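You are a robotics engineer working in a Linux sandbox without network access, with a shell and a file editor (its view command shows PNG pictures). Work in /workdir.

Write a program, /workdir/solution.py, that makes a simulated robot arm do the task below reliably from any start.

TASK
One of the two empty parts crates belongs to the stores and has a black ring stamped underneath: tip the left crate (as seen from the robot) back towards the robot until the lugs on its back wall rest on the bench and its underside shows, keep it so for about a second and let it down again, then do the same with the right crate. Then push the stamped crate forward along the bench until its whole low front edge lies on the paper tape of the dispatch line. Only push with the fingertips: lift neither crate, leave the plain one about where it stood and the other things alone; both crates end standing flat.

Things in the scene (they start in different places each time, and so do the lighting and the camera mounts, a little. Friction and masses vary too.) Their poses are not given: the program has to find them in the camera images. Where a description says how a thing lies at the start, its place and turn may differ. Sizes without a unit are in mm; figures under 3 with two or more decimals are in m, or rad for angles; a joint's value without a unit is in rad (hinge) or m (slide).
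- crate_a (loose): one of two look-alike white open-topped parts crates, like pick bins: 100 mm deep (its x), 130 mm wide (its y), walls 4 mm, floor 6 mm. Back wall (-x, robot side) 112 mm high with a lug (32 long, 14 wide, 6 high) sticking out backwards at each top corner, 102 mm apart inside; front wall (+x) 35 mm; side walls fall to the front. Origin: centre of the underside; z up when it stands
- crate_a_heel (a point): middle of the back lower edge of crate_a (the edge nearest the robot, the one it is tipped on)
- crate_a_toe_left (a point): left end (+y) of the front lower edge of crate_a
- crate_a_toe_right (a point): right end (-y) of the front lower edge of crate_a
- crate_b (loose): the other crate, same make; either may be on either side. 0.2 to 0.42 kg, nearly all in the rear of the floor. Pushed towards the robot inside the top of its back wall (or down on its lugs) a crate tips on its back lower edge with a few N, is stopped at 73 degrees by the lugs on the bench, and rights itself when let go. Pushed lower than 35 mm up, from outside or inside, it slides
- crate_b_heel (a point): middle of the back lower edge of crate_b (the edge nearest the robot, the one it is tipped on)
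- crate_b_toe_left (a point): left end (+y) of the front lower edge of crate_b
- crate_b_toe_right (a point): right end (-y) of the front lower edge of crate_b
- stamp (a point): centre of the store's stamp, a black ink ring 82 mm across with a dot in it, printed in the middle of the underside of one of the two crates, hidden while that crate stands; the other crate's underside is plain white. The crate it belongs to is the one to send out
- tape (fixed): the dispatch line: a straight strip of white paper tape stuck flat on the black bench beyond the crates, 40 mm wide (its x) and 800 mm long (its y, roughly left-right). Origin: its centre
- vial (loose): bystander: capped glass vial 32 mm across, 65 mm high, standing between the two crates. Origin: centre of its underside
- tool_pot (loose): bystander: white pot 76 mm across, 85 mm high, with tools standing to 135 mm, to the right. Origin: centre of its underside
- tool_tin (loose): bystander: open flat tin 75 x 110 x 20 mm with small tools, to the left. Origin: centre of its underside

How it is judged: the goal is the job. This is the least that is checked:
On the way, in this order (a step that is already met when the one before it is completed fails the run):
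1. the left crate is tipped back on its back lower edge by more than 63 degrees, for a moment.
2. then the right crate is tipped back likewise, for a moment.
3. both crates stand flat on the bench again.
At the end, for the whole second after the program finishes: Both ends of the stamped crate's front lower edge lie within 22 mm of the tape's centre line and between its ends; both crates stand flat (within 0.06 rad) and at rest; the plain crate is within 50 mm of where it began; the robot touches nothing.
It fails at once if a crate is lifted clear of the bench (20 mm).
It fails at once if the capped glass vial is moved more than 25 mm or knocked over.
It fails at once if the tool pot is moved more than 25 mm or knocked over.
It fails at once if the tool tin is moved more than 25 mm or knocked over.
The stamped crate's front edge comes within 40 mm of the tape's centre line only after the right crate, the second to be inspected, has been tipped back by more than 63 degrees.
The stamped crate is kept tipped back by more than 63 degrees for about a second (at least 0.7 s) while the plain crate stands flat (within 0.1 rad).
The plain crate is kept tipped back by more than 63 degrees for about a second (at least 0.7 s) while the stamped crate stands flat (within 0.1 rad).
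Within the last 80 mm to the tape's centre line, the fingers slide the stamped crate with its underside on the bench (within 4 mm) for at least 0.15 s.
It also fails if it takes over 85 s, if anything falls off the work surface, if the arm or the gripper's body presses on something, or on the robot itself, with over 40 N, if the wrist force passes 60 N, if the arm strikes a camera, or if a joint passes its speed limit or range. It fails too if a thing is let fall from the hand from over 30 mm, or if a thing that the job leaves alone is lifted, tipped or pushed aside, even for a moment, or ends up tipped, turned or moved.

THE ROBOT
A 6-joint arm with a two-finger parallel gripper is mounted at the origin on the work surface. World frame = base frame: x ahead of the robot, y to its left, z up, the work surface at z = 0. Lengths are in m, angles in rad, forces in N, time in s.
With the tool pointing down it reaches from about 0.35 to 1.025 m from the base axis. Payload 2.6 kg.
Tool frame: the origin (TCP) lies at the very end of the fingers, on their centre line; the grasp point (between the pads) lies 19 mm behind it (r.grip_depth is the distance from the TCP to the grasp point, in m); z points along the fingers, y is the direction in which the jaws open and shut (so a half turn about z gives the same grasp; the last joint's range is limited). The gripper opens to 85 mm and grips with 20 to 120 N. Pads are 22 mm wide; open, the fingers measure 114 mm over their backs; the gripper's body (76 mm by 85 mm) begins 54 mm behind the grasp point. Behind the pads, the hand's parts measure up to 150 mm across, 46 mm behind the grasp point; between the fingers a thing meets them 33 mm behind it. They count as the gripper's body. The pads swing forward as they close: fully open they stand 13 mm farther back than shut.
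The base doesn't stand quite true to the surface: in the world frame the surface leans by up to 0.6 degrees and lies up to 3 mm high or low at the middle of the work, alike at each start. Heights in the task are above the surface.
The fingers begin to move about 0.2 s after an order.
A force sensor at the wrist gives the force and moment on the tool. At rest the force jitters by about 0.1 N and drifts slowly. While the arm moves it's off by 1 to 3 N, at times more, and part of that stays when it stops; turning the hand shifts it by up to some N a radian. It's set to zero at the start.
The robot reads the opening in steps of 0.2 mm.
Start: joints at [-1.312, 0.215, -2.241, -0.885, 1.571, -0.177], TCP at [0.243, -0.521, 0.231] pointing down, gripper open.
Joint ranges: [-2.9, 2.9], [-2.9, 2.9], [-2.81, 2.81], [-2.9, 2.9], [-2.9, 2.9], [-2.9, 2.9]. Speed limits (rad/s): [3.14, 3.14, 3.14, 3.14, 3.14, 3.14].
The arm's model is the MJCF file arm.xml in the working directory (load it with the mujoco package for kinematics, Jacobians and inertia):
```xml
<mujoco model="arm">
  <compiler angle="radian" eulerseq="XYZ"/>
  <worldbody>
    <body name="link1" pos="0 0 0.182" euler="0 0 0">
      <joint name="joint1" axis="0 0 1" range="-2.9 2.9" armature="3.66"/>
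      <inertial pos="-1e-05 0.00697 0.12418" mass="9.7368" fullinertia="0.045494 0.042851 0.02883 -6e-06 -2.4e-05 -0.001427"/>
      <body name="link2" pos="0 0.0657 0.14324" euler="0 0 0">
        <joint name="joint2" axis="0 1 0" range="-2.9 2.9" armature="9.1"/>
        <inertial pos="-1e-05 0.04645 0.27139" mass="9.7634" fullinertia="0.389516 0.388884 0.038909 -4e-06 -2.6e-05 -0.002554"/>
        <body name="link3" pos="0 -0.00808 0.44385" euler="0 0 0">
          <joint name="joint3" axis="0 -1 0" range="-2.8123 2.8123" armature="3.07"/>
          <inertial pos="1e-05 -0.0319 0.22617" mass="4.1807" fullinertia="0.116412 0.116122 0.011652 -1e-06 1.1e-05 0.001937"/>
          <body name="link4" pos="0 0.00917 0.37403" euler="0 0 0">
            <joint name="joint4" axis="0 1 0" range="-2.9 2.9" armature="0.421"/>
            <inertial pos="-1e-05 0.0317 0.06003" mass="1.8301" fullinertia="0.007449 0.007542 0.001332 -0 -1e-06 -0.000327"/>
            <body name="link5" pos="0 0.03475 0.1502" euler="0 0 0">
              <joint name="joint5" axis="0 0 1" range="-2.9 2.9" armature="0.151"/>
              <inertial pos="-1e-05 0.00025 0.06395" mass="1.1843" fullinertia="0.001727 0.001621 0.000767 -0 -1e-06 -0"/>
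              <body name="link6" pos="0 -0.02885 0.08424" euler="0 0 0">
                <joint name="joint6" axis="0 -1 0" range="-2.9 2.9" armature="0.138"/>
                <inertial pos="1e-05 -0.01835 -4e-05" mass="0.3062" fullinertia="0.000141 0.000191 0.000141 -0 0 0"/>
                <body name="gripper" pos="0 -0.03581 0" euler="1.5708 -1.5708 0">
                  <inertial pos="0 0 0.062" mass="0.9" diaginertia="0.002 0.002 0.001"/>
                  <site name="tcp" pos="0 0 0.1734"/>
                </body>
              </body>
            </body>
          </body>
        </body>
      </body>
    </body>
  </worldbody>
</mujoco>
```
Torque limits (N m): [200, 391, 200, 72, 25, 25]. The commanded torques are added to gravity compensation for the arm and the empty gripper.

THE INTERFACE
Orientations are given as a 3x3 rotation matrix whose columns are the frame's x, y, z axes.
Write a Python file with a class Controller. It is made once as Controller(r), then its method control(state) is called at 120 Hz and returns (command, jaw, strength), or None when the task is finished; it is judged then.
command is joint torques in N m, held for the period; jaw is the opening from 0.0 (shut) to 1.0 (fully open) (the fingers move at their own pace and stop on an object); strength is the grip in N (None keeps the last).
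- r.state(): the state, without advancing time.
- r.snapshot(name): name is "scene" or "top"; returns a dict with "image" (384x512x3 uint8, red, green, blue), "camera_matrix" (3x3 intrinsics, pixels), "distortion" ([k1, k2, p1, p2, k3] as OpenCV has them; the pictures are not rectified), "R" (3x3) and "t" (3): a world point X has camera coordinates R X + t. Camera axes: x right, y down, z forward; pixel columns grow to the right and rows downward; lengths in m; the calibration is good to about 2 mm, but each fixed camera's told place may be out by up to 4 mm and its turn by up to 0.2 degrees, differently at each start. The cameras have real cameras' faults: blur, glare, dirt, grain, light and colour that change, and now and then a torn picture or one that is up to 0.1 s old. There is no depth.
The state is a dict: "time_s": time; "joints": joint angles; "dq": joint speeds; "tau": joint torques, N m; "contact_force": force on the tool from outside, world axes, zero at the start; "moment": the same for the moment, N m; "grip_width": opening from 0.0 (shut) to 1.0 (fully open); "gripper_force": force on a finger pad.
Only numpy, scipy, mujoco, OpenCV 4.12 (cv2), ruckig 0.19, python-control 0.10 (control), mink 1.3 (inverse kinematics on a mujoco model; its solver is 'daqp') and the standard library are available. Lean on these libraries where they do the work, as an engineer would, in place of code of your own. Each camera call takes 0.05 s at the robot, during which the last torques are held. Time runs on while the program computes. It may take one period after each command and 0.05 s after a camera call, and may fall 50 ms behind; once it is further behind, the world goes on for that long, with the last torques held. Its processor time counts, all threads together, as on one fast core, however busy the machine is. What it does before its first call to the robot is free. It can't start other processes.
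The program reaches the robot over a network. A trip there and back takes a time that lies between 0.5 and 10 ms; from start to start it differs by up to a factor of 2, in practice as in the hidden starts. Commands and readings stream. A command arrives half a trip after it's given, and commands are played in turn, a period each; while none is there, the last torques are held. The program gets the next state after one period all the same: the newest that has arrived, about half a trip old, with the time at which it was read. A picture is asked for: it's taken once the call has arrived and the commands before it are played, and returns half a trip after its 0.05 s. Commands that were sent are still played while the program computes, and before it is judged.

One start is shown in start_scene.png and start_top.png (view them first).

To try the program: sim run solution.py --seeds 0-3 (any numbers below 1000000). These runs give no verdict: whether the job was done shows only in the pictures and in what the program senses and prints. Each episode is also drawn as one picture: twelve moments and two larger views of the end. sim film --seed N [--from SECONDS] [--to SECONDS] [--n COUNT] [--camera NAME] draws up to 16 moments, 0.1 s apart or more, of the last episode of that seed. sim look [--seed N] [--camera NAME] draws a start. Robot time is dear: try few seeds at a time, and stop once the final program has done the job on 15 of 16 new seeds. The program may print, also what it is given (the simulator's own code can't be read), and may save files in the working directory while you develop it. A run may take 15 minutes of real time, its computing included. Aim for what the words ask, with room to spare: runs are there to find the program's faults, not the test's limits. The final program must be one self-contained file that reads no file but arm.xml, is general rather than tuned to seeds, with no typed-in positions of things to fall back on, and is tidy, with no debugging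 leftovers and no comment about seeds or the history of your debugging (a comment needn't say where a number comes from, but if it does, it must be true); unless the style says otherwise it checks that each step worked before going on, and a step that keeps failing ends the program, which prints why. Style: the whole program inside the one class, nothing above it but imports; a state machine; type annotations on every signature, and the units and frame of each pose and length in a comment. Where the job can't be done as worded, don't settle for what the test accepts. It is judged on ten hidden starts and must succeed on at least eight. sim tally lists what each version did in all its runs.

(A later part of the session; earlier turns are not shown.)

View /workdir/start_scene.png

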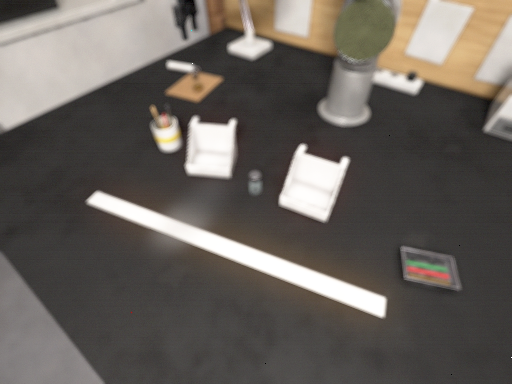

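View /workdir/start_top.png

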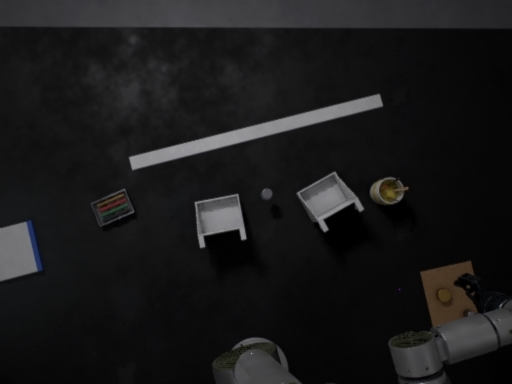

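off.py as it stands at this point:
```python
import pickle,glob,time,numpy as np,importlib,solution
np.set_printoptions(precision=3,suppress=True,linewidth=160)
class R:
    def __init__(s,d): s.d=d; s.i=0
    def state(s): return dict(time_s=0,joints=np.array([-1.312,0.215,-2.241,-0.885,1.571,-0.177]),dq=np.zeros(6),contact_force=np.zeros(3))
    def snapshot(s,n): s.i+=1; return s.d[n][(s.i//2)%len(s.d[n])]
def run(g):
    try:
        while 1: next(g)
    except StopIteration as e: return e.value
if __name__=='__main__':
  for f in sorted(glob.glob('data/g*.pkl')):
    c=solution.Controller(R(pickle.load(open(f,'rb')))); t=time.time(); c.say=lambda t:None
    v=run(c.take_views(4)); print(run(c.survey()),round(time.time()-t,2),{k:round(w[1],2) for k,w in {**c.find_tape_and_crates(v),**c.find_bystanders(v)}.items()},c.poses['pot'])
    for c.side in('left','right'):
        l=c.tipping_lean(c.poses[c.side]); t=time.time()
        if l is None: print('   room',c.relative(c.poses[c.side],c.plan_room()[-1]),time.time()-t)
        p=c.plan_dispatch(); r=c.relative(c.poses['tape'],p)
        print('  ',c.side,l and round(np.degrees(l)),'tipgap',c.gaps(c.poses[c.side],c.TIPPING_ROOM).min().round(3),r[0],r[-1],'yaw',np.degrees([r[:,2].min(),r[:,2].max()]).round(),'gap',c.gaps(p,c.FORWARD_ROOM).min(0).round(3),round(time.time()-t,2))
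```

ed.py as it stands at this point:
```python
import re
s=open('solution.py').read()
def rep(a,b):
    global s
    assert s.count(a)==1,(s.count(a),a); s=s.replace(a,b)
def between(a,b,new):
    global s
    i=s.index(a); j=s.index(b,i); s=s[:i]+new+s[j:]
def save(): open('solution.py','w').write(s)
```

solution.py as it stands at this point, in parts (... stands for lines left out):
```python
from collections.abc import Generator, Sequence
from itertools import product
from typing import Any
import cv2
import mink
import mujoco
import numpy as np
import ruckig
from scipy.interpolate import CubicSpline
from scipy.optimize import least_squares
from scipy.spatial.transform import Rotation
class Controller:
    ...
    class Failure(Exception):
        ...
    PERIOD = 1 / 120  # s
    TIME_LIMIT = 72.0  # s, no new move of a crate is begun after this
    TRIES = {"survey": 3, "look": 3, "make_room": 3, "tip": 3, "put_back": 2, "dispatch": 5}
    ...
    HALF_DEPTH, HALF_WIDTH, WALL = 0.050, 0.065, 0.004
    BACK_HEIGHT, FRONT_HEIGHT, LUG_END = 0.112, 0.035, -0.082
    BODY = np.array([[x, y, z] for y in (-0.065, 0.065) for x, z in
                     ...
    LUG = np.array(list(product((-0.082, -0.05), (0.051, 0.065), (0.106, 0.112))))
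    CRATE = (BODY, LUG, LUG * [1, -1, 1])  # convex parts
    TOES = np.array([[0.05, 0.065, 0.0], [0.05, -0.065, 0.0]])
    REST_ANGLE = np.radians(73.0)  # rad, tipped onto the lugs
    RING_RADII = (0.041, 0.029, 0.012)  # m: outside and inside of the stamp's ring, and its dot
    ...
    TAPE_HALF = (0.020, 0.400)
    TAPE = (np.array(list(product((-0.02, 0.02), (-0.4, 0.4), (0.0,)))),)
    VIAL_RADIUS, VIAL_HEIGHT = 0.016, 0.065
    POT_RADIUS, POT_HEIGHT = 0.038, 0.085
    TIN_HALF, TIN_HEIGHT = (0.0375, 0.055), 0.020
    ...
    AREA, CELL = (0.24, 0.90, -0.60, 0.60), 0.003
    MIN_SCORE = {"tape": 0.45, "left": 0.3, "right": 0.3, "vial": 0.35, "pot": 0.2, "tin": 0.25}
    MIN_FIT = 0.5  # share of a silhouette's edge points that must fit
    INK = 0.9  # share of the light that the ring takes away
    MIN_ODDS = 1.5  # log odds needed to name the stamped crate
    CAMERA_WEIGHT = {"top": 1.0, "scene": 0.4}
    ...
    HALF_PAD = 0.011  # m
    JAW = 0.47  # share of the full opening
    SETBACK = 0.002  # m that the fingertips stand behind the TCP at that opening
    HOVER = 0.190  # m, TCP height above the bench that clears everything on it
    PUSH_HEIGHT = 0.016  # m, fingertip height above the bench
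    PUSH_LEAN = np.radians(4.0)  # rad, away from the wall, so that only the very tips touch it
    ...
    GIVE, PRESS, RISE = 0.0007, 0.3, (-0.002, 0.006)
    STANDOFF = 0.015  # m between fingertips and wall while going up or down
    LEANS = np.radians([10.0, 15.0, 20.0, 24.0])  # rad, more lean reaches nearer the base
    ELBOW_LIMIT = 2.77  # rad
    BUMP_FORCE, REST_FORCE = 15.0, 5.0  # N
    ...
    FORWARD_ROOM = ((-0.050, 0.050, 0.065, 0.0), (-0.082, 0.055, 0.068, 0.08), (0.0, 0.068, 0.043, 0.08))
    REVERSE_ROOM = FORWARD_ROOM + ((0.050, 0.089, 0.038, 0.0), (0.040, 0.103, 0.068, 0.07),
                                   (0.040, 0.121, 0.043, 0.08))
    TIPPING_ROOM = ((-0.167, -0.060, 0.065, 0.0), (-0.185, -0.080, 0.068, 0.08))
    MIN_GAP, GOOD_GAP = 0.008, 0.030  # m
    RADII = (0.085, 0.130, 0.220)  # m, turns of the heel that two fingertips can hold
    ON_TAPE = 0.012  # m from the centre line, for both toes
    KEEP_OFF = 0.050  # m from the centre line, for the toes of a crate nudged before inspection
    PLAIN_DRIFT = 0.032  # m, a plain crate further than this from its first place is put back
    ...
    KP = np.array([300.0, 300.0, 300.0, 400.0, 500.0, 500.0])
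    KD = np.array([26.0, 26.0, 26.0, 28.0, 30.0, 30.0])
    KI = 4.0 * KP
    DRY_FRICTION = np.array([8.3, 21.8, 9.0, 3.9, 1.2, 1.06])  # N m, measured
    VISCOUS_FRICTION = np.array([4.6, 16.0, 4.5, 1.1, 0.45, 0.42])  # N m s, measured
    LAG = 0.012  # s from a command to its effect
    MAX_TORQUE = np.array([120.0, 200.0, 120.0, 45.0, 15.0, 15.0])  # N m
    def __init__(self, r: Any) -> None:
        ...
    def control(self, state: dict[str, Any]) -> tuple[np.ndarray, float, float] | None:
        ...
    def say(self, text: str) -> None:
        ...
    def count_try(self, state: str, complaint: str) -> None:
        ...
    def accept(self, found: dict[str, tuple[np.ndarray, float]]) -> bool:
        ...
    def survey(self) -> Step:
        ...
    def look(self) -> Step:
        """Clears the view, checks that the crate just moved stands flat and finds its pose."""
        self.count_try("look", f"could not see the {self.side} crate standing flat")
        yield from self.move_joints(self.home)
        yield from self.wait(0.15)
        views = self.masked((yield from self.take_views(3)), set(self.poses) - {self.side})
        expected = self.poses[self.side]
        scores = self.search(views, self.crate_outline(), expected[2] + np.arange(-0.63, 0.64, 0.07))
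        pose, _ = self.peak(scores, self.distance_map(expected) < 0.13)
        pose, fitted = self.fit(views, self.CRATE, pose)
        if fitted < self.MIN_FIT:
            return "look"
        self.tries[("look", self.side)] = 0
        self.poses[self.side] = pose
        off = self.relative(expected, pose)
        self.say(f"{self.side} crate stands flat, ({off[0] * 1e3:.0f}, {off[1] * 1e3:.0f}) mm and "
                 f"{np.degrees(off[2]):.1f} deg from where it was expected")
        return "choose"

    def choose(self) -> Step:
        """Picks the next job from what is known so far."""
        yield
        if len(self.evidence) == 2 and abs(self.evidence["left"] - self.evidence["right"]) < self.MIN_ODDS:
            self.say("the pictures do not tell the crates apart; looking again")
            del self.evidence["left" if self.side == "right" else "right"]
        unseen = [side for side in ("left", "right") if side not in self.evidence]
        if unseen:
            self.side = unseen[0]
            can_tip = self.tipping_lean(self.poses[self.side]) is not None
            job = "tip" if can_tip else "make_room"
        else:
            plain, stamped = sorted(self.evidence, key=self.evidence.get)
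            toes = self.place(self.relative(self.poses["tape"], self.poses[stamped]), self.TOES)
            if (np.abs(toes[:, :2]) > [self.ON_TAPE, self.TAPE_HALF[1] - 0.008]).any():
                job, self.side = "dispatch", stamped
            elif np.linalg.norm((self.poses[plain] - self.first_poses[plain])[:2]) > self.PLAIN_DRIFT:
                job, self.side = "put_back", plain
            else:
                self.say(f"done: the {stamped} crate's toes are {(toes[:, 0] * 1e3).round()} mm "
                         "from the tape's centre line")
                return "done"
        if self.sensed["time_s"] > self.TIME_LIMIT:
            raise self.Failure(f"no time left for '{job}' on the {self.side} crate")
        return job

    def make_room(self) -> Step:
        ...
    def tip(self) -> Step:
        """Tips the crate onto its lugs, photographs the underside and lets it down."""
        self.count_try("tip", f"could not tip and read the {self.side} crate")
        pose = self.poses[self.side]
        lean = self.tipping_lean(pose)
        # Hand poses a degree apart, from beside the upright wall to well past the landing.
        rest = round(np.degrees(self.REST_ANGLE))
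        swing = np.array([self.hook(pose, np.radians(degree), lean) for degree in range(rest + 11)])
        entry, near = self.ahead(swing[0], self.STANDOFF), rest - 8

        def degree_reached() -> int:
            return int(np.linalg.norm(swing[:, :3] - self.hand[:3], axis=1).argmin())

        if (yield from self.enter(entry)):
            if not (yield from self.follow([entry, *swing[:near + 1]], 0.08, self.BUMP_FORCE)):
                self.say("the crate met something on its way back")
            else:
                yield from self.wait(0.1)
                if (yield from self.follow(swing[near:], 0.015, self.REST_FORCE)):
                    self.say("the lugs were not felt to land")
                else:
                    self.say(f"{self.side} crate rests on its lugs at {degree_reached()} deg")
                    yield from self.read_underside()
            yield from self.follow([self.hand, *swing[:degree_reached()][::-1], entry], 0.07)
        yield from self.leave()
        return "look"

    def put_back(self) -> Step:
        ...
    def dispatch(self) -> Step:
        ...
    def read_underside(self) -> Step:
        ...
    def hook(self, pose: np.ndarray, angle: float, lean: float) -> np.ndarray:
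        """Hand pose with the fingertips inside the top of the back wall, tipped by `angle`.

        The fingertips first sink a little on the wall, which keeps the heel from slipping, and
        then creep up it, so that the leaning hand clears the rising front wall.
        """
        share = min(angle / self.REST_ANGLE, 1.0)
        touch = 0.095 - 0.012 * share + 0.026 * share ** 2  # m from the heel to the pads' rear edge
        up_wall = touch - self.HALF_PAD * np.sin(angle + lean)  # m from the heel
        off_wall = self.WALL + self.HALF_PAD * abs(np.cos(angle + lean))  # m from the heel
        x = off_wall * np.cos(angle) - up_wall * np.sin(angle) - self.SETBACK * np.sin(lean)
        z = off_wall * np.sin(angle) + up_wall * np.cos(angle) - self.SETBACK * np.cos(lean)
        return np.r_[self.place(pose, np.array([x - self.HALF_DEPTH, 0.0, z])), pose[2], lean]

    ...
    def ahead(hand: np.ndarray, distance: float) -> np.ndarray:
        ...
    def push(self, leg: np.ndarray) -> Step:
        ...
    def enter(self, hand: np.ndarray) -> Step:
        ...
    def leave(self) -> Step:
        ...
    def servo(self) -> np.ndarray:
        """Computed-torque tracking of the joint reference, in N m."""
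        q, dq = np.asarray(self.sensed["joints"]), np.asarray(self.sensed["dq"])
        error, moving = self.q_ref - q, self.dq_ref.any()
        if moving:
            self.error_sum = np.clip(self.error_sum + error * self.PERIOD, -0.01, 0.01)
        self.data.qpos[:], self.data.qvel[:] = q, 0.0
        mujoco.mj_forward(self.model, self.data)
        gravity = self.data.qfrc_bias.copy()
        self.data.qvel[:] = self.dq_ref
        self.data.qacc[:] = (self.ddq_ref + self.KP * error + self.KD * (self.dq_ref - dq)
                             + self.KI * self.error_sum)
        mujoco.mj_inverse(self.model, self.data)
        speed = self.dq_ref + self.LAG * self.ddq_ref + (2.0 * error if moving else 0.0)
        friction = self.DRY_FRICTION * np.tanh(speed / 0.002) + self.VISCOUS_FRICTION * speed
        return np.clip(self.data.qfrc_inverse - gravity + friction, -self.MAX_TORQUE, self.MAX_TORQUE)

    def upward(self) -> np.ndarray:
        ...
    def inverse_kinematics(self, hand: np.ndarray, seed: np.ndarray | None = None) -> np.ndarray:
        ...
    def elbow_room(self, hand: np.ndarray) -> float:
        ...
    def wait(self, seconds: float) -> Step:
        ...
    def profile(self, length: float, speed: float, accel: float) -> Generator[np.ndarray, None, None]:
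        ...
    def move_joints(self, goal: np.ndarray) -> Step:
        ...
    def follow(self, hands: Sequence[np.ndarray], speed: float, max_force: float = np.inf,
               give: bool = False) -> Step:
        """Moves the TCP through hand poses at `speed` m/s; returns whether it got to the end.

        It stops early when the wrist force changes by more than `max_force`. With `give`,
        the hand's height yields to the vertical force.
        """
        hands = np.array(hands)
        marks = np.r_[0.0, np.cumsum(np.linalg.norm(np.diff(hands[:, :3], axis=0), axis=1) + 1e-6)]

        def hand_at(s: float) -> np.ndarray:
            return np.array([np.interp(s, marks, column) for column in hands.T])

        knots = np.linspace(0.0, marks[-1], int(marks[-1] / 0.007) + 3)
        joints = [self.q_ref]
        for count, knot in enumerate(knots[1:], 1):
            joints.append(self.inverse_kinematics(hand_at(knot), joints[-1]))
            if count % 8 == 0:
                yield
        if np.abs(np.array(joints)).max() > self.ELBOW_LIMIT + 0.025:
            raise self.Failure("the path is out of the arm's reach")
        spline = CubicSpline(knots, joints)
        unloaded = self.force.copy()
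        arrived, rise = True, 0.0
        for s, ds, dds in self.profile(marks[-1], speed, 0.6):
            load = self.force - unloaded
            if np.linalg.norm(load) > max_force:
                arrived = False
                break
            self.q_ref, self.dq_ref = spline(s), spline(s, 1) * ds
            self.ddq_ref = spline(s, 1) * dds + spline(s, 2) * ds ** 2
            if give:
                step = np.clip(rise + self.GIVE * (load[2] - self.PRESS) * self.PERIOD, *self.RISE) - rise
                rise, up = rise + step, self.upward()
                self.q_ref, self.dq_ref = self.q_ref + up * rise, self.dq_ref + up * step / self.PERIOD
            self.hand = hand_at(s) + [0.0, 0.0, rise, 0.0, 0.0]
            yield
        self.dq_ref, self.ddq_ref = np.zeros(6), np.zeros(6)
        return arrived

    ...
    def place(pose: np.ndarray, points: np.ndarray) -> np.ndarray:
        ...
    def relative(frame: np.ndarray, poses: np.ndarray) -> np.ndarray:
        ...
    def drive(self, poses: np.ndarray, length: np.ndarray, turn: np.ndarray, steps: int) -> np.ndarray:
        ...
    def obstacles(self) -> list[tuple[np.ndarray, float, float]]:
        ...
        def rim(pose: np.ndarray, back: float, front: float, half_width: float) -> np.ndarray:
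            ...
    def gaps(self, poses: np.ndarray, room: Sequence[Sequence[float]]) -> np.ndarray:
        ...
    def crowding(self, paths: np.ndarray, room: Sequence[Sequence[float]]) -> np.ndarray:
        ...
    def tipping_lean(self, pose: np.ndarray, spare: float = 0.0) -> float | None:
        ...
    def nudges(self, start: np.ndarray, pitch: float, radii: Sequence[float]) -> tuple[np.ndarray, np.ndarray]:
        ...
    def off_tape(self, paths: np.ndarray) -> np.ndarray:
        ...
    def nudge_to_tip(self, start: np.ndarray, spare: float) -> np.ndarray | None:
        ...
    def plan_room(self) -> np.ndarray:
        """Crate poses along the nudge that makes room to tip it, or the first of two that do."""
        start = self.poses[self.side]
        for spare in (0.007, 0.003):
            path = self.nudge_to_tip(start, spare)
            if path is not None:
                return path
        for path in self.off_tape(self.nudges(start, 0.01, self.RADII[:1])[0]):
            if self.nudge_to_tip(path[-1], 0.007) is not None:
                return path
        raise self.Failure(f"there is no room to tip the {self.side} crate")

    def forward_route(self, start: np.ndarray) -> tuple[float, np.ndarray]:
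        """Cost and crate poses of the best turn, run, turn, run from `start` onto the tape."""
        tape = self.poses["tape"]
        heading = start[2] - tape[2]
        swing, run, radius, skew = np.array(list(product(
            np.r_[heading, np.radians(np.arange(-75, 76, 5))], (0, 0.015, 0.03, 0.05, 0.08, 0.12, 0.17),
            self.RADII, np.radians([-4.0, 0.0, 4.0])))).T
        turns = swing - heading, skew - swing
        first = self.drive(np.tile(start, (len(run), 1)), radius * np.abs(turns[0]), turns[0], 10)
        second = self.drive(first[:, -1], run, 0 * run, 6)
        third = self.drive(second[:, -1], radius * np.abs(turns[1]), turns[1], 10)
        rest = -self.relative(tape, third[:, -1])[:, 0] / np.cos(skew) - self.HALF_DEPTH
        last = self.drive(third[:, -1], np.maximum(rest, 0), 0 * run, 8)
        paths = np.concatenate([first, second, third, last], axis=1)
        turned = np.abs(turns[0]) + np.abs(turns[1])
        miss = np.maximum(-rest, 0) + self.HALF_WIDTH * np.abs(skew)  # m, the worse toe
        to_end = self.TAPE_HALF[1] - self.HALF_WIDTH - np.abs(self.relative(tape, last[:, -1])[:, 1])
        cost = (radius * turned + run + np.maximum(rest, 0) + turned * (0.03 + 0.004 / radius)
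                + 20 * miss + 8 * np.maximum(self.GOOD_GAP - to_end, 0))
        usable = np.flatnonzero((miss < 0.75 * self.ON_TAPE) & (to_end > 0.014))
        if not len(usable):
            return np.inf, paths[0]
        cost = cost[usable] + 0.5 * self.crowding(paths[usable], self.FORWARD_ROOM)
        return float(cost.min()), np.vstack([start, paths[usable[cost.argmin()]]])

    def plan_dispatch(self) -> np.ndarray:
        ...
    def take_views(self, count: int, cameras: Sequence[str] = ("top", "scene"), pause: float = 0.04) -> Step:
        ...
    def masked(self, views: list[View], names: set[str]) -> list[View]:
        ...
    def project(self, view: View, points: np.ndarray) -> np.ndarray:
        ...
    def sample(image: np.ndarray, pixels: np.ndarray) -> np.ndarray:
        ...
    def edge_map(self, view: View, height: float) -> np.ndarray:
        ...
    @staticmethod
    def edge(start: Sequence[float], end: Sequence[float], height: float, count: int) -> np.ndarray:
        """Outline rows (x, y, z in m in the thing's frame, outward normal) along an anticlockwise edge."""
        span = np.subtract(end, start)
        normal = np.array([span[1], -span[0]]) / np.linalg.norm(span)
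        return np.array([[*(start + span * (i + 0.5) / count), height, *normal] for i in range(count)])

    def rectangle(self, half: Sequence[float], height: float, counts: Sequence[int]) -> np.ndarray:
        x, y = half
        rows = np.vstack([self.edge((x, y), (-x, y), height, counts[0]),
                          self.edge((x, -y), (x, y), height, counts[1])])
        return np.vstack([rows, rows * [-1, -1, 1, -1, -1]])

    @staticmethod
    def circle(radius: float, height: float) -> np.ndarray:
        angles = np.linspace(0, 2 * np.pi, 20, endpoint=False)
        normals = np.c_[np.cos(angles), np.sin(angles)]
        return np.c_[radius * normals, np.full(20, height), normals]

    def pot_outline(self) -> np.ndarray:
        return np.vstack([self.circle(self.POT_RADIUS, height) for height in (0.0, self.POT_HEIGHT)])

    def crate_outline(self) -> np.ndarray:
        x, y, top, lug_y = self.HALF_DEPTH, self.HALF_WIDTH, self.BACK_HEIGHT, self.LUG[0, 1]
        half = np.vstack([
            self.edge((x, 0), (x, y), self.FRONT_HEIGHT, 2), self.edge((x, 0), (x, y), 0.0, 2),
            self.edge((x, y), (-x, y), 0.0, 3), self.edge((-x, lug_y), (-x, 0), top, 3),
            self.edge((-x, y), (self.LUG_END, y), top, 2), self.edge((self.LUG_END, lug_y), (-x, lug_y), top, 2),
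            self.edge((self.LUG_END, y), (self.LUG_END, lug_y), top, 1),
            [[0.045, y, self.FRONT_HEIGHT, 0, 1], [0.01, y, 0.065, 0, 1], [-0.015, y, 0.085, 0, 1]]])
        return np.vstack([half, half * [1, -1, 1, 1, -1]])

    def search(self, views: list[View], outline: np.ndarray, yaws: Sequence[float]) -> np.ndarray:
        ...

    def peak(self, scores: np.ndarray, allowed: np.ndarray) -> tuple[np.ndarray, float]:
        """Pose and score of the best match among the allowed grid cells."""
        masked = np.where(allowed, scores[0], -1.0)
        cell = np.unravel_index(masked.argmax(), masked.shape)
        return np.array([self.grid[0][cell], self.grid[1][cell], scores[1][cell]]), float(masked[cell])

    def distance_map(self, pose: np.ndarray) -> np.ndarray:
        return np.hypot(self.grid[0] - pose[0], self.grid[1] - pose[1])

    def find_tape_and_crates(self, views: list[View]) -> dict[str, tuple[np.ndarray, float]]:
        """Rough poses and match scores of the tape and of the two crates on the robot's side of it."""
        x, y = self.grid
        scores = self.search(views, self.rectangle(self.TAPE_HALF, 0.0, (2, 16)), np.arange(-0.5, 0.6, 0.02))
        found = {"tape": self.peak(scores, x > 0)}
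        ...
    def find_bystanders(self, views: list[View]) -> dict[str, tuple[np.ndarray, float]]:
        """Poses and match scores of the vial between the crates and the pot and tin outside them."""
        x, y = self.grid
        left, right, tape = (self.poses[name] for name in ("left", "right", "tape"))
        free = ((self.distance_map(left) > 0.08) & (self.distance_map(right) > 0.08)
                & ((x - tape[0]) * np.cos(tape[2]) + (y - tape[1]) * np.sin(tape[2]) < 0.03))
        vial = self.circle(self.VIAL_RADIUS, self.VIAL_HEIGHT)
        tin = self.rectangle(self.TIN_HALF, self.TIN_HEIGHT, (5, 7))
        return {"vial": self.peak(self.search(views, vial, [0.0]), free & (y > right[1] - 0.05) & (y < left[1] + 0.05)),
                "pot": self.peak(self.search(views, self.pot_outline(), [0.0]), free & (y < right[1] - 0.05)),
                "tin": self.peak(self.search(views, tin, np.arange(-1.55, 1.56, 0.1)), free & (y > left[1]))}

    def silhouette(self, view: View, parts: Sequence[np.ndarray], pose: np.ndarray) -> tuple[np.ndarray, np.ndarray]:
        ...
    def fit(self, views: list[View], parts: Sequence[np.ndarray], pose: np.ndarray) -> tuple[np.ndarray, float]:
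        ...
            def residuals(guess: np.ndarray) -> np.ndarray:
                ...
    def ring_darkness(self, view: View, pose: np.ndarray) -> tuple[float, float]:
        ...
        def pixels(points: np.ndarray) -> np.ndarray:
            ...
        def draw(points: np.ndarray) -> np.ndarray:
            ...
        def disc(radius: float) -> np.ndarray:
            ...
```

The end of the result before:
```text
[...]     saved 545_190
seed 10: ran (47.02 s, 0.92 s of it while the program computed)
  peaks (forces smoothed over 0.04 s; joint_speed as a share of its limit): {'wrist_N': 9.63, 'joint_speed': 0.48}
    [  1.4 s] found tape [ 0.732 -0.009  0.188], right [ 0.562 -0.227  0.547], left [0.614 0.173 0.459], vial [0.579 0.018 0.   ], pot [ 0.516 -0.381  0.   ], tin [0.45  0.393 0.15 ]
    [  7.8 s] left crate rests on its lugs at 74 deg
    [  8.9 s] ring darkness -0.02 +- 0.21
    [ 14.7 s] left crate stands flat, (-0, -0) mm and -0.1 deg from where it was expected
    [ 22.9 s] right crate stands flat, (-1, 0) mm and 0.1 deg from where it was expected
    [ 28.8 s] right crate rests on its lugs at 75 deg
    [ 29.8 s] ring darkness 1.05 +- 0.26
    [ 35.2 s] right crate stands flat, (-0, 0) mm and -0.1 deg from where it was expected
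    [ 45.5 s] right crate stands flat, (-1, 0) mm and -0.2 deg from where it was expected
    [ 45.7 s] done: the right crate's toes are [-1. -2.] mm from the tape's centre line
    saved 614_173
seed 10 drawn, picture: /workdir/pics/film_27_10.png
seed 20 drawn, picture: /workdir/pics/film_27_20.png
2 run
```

```bash
cd /workdir; cp dev.py dev_swap.py; cat >> dev_swap.py <<'E'
    def read_underside(s):
        yield from super().read_underside(); s.evidence[s.side]*=-1
E
sim run dev_swap.py --seeds 3 | grep -v printed
cat > moved.py <<'E'
import pickle,glob,numpy as np,cv2,solution
from off import R,run
for f in sorted(glob.glob('data/r_*.pkl')):
    d=pickle.load(open(f,'rb')); T=[s[2] for s in d['shots'] if s[1]=='top']
    c=solution.Controller(R(None)); c.shift=d['stamps'][0][3]
    g=lambda S:np.median([cv2.cvtColor(s['image'],7).astype(np.float32) for s in S],0)
    A,B=g(T[2:5]),g(T[-3:]); o=[]
    for n,z,h in(('vial',.06,8),('pot',.08,15),('tin',.02,18)):
        u=c.project({**T[0],'name':'top'},np.r_[d['first'][n][:2],z]).round().astype(int)
        up=lambda I,k:cv2.resize(I[u[1]-k:u[1]+k,u[0]-k:u[0]+k],None,fx=6,fy=6,interpolation=cv2.INTER_CUBIC)
        m=cv2.matchTemplate(up(B,h+4),up(A,h),cv2.TM_CCOEFF_NORMED); _,q,_,l=cv2.minMaxLoc(m); o.append('%s %.1fmm(%.2f)'%(n,np.hypot(l[0]-24,l[1]-24)*.5,q))
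    print(f,*o,[round(np.linalg.norm((d['poses'][s]-d['first'][s])[:2])*1e3) for s in('left','right')])
E
python moved.py
```

```text
seed 3: ran (54.9 s, 1.11 s of it while the program computed)
  peaks (forces smoothed over 0.04 s; joint_speed as a share of its limit): {'wrist_N': 8.19, 'joint_speed': 0.48}
    [  1.3 s] found tape [ 0.699 -0.01   0.257], right [ 0.585 -0.235  0.324], left [0.542 0.274 0.652], vial [ 0.579 -0.012  0.   ], pot [ 0.504 -0.36   0.   ], tin [0.474 0.444 0.05 ]
    [  7.8 s] left crate rests on its lugs at 74 deg
    [  8.8 s] ring darkness -0.04 +- 0.13
    [ 14.6 s] left crate stands flat, (-0, -0) mm and -0.1 deg from where it was expected
    [ 23.3 s] right crate stands flat, (1, 1) mm and 0.2 deg from where it was expected
    [ 29.3 s] right crate rests on its lugs at 75 deg
    [ 30.3 s] ring darkness 0.46 +- 1.27
    [ 35.6 s] right crate stands flat, (-0, 0) mm and 0.3 deg from where it was expected
    [ 45.0 s] left crate stands flat, (-1, 1) mm and -0.8 deg from where it was expected
    [ 53.5 s] right crate stands flat, (3, -1) mm and 0.2 deg from where it was expected
    [ 53.6 s] done: the left crate's toes are [-4.  3.] mm from the tape's centre line
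    saved 542_274
seed 3 drawn, picture: /workdir/pics/film_28_3.png
1 run
data/r_400_301.pkl vial 0.0mm(0.99) pot 0.5mm(0.97) tin 0.0mm(0.97) [204, 0]
data/r_442_167.pkl vial 0.0mm(1.00) pot 0.0mm(1.00) tin 0.0mm(1.00) [1, 163]
data/r_455_282.pkl vial 0.0mm(1.00) pot 0.0mm(1.00) tin 0.0mm(1.00) [169, 0]
data/r_481_239.pkl vial 0.0mm(1.00) pot 0.0mm(1.00) tin 0.0mm(1.00) [0, 143]
data/r_520_97.pkl vial 0.0mm(1.00) pot 0.0mm(1.00) tin 0.0mm(1.00) [0, 228]
data/r_536_232.pkl vial 0.0mm(1.00) pot 0.0mm(0.99) tin 0.0mm(0.96) [53, 0]
data/r_541_215.pkl vial 0.0mm(1.00) pot 0.0mm(0.99) tin 0.0mm(0.99) [0, 214]
data/r_542_274.pkl vial 0.0mm(1.00) pot 0.0mm(0.72) tin 0.0mm(1.00) [31, 13]
data/r_544_157.pkl vial 0.0mm(1.00) pot 0.7mm(0.96) tin 0.0mm(1.00) [1, 196]
data/r_545_190.pkl vial 0.5mm(1.00) pot 0.0mm(0.99) tin 0.0mm(0.95) [62, 0]
data/r_561_286.pkl vial 0.0mm(1.00) pot 0.0mm(1.00) tin 0.0mm(1.00) [0, 93]
data/r_614_173.pkl vial 0.0mm(1.00) pot 0.0mm(1.00) tin 0.0mm(1.00) [0, 156]
data/r_614_60.pkl vial 0.5mm(0.99) pot 0.0mm(1.00) tin 0.0mm(1.00) [1, 159]
```

```bash
cd /workdir; cat > e9.py <<'E'
from ed import *
rep('''        speed = self.dq_ref + self.LAG''','''        # Friction is cancelled in the direction each joint is meant to go; at rest it holds the arm.
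        speed = self.dq_ref + self.LAG''')
rep('''        swing, run, radius, skew = np''','''        # Candidates: heading of the first run and at the end (rad, tape frame), run and radius (m).
        swing, run, radius, skew = np''')
rep('''        last = self.drive(third[:, -1], np.maximum(rest, 0), 0 * run, 8)
''','''        last = self.drive(third[:, -1], np.maximum(rest, 0), 0 * run, 8)
''')
rep('''        cost = (radius * turned''','''        # The cost, in m, is the length plus charges for turning, missing and nearing the tape's end.
        cost = (radius * turned''')
rep('''        knots = np.linspace(0.0, marks[-1], int(marks[-1] / 0.007) + 3)
''','''        knots = np.linspace(0.0, marks[-1], int(marks[-1] / 0.007) + 3)  # m along the path
''')
rep('for spare in (0.007, 0.003):','for spare in (0.007, 0.003):  # m')
rep('''        pose, _ = self.peak(scores, self.distance_map(expected) < 0.13)
''','''        pose, _ = self.peak(scores, self.distance_map(expected) < 0.13)  # m
''')
rep('''        expected = self.poses[self.side]
''','''        expected = self.poses[self.side]  # (m, m, rad), world frame
''')
rep('''        pose = self.poses[self.side]
        lean =''','''        pose = self.poses[self.side]  # (m, m, rad), world frame
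        lean =''')
rep('''            toes = self.place(self.relative''','''            # The stamped crate's toes, in m in the tape frame.
            toes = self.place(self.relative''')
rep('''        x = off_wall * np.cos(angle)''','''        # The TCP, in m ahead of the heel and above the bench.
        x = off_wall * np.cos(angle)''')
rep('''    def distance_map(self, pose: np.ndarray) -> np.ndarray:
''','''    def distance_map(self, pose: np.ndarray) -> np.ndarray:
        """Distance in m of each grid cell from a world pose."""
''')
rep('''    def crate_outline(self) -> np.ndarray:
''','''    def crate_outline(self) -> np.ndarray:
        """Outline rows of the edges that one camera or the other sees, in m in the crate frame."""
''')
rep('''    def pot_outline(self) -> np.ndarray:
''','''    def pot_outline(self) -> np.ndarray:
        """Outline rows of the pot's foot and rim, in m in its own frame."""
''')
rep('''counts: Sequence[int]) -> np.ndarray:
''','''counts: Sequence[int]) -> np.ndarray:
        """Outline rows of a level rectangle; half sizes and height in m in the thing's frame."""
''')
rep('''    def circle(radius: float, height: float) -> np.ndarray:
''','''    def circle(radius: float, height: float) -> np.ndarray:
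        """Outline rows of a level circle; radius and height in m in the thing's frame."""
''')
rep('''        return {"vial": self.peak(self.search(views, vial, [0.0]), free & (y > right[1] - 0.05) & (y < left[1] + 0.05)),
''','''        between = (y > right[1] - 0.05) & (y < left[1] + 0.05)  # m, world frame
        return {"vial": self.peak(self.search(views, vial, [0.0]), free & between),
''')
save()
E
python e9.py; awk 'length>120' solution.py; grep -n "lambda\|seed [0-9]\|dbg" solution.py; md5sum solution.py; sim run solution.py --seeds 100-107 > f1.out 2>&1; grep -v "printed\|found\|drawn" f1.out | sed 's/peaks (.*limit)//'
```

```text
e6b56f14350e74c0284056b3d6cf3e2b  solution.py
seed 100: ran (40.8 s, 1.25 s of it while the program computed)
  : {'wrist_N': 10.62, 'joint_speed': 0.48}
    [  8.1 s] left crate rests on its lugs at 73 deg
    [  9.2 s] ring darkness 0.69 +- 0.23
    [ 14.9 s] left crate stands flat, (-0, -0) mm and 0.3 deg from where it was expected
    [ 20.7 s] right crate rests on its lugs at 74 deg
    [ 21.7 s] ring darkness -0.01 +- 0.21
    [ 27.0 s] right crate stands flat, (-0, 0) mm and 0.1 deg from where it was expected
    [ 39.3 s] left crate stands flat, (-4, 0) mm and 0.2 deg from where it was expected
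    [ 39.5 s] done: the left crate's toes are [-4. -4.] mm from the tape's centre line
seed 101: ran (41.74 s, 1.07 s of it while the program computed)
  : {'wrist_N': 10.08, 'joint_speed': 0.48}
    [  8.2 s] left crate rests on its lugs at 74 deg
    [  9.2 s] ring darkness -0.02 +- 0.11
    [ 15.0 s] left crate stands flat, (-0, 0) mm and 0.1 deg from where it was expected
    [ 21.1 s] right crate rests on its lugs at 75 deg
    [ 22.1 s] ring darkness 1.21 +- 0.31
    [ 27.6 s] right crate stands flat, (-0, 0) mm and -0.1 deg from where it was expected
    [ 40.3 s] right crate stands flat, (-1, 0) mm and 0.6 deg from where it was expected
    [ 40.4 s] done: the right crate's toes are [-1.  0.] mm from the tape's centre line
seed 102: ran (59.73 s, 1.48 s of it while the program computed)
  : {'wrist_N': 9.52, 'joint_speed': 0.48}
    [ 12.0 s] left crate stands flat, (2, 2) mm and -0.2 deg from where it was expected
    [ 18.1 s] left crate rests on its lugs at 74 deg
    [ 19.2 s] ring darkness -0.11 +- 0.15
    [ 24.9 s] left crate stands flat, (-0, -0) mm and -0.1 deg from where it was expected
    [ 31.0 s] right crate rests on its lugs at 75 deg
    [ 32.0 s] ring darkness 1.28 +- 0.40
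    [ 37.6 s] right crate stands flat, (-1, 1) mm and 0.3 deg from where it was expected
    [ 48.5 s] right crate stands flat, (0, 0) mm and 0.7 deg from where it was expected
    [ 58.3 s] left crate stands flat, (3, -1) mm and 0.8 deg from where it was expected
    [ 58.4 s] done: the right crate's toes are [-1.  1.] mm from the tape's centre line
seed 103: ran (39.99 s, 1.01 s of it while the program computed)
  : {'wrist_N': 11.5, 'joint_speed': 0.48}
    [  8.1 s] left crate rests on its lugs at 74 deg
    [  9.1 s] ring darkness 0.96 +- 0.25
    [ 14.9 s] left crate stands flat, (-1, -0) mm and -0.2 deg from where it was expected
    [ 21.0 s] right crate rests on its lugs at 75 deg
    [ 22.0 s] ring darkness 0.04 +- 0.11
    [ 27.6 s] right crate stands flat, (-0, 0) mm and 0.0 deg from where it was expected
    [ 38.5 s] left crate stands flat, (-1, 0) mm and -0.5 deg from where it was expected
    [ 38.7 s] done: the left crate's toes are [-1. -2.] mm from the tape's centre line
seed 104: ran (41.03 s, 1.24 s of it while the program computed)
  : {'wrist_N': 9.95, 'joint_speed': 0.48}
    [  8.2 s] left crate rests on its lugs at 74 deg
    [  9.2 s] ring darkness 1.20 +- 0.34
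    [ 15.1 s] left crate stands flat, (-1, 0) mm and 0.4 deg from where it was expected
    [ 21.1 s] right crate rests on its lugs at 74 deg
    [ 22.1 s] ring darkness 0.01 +- 0.09
    [ 27.6 s] right crate stands flat, (-1, 0) mm and 0.3 deg from where it was expected
    [ 39.6 s] left crate stands flat, (-2, -0) mm and 0.4 deg from where it was expected
    [ 39.7 s] done: the left crate's toes are [-3. -2.] mm from the tape's centre line
seed 105: ran (41.08 s, 1.08 s of it while the program computed)
  : {'wrist_N': 9.54, 'joint_speed': 0.48}
    [  8.1 s] left crate rests on its lugs at 74 deg
    [  9.2 s] ring darkness 0.01 +- 0.15
    [ 14.9 s] left crate stands flat, (-0, -0) mm and 0.1 deg from where it was expected
    [ 21.0 s] right crate rests on its lugs at 75 deg
    [ 22.0 s] ring darkness 1.09 +- 0.11
    [ 27.4 s] right crate stands flat, (-0, -0) mm and -0.2 deg from where it was expected
    [ 39.6 s] right crate stands flat, (0, 1) mm and 0.8 deg from where it was expected
    [ 39.8 s] done: the right crate's toes are [-0.  1.] mm from the tape's centre line
seed 106: ran (40.65 s, 1.12 s of it while the program computed)
  : {'wrist_N': 10.22, 'joint_speed': 0.48}
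    [  7.9 s] left crate rests on its lugs at 74 deg
    [  8.9 s] ring darkness 1.12 +- 0.35
    [ 14.6 s] left crate stands flat, (-0, -0) mm and -0.2 deg from where it was expected
    [ 20.6 s] right crate rests on its lugs at 75 deg
    [ 21.7 s] ring darkness 0.00 +- 0.08
    [ 27.1 s] right crate stands flat, (-0, 0) mm and -0.1 deg from where it was expected
    [ 39.2 s] left crate stands flat, (-1, 0) mm and -0.1 deg from where it was expected
    [ 39.4 s] done: the left crate's toes are [-1. -1.] mm from the tape's centre line
seed 107: ran (41.57 s, 1.58 s of it while the program computed)
  : {'wrist_N': 8.37, 'joint_speed': 0.48}
    [  8.6 s] left crate rests on its lugs at 74 deg
    [  9.6 s] ring darkness -0.01 +- 0.12
    [ 15.4 s] left crate stands flat, (-1, -1) mm and -0.7 deg from where it was expected
    [ 21.6 s] right crate rests on its lugs at 76 deg
    [ 22.6 s] ring darkness 1.04 +- 0.23
    [ 28.1 s] right crate stands flat, (-0, -0) mm and -0.2 deg from where it was expected
    [ 40.1 s] right crate stands flat, (-0, 1) mm and 0.4 deg from where it was expected
    [ 40.3 s] done: the right crate's toes are [-0.  0.] mm from the tape's centre line
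8 run
```

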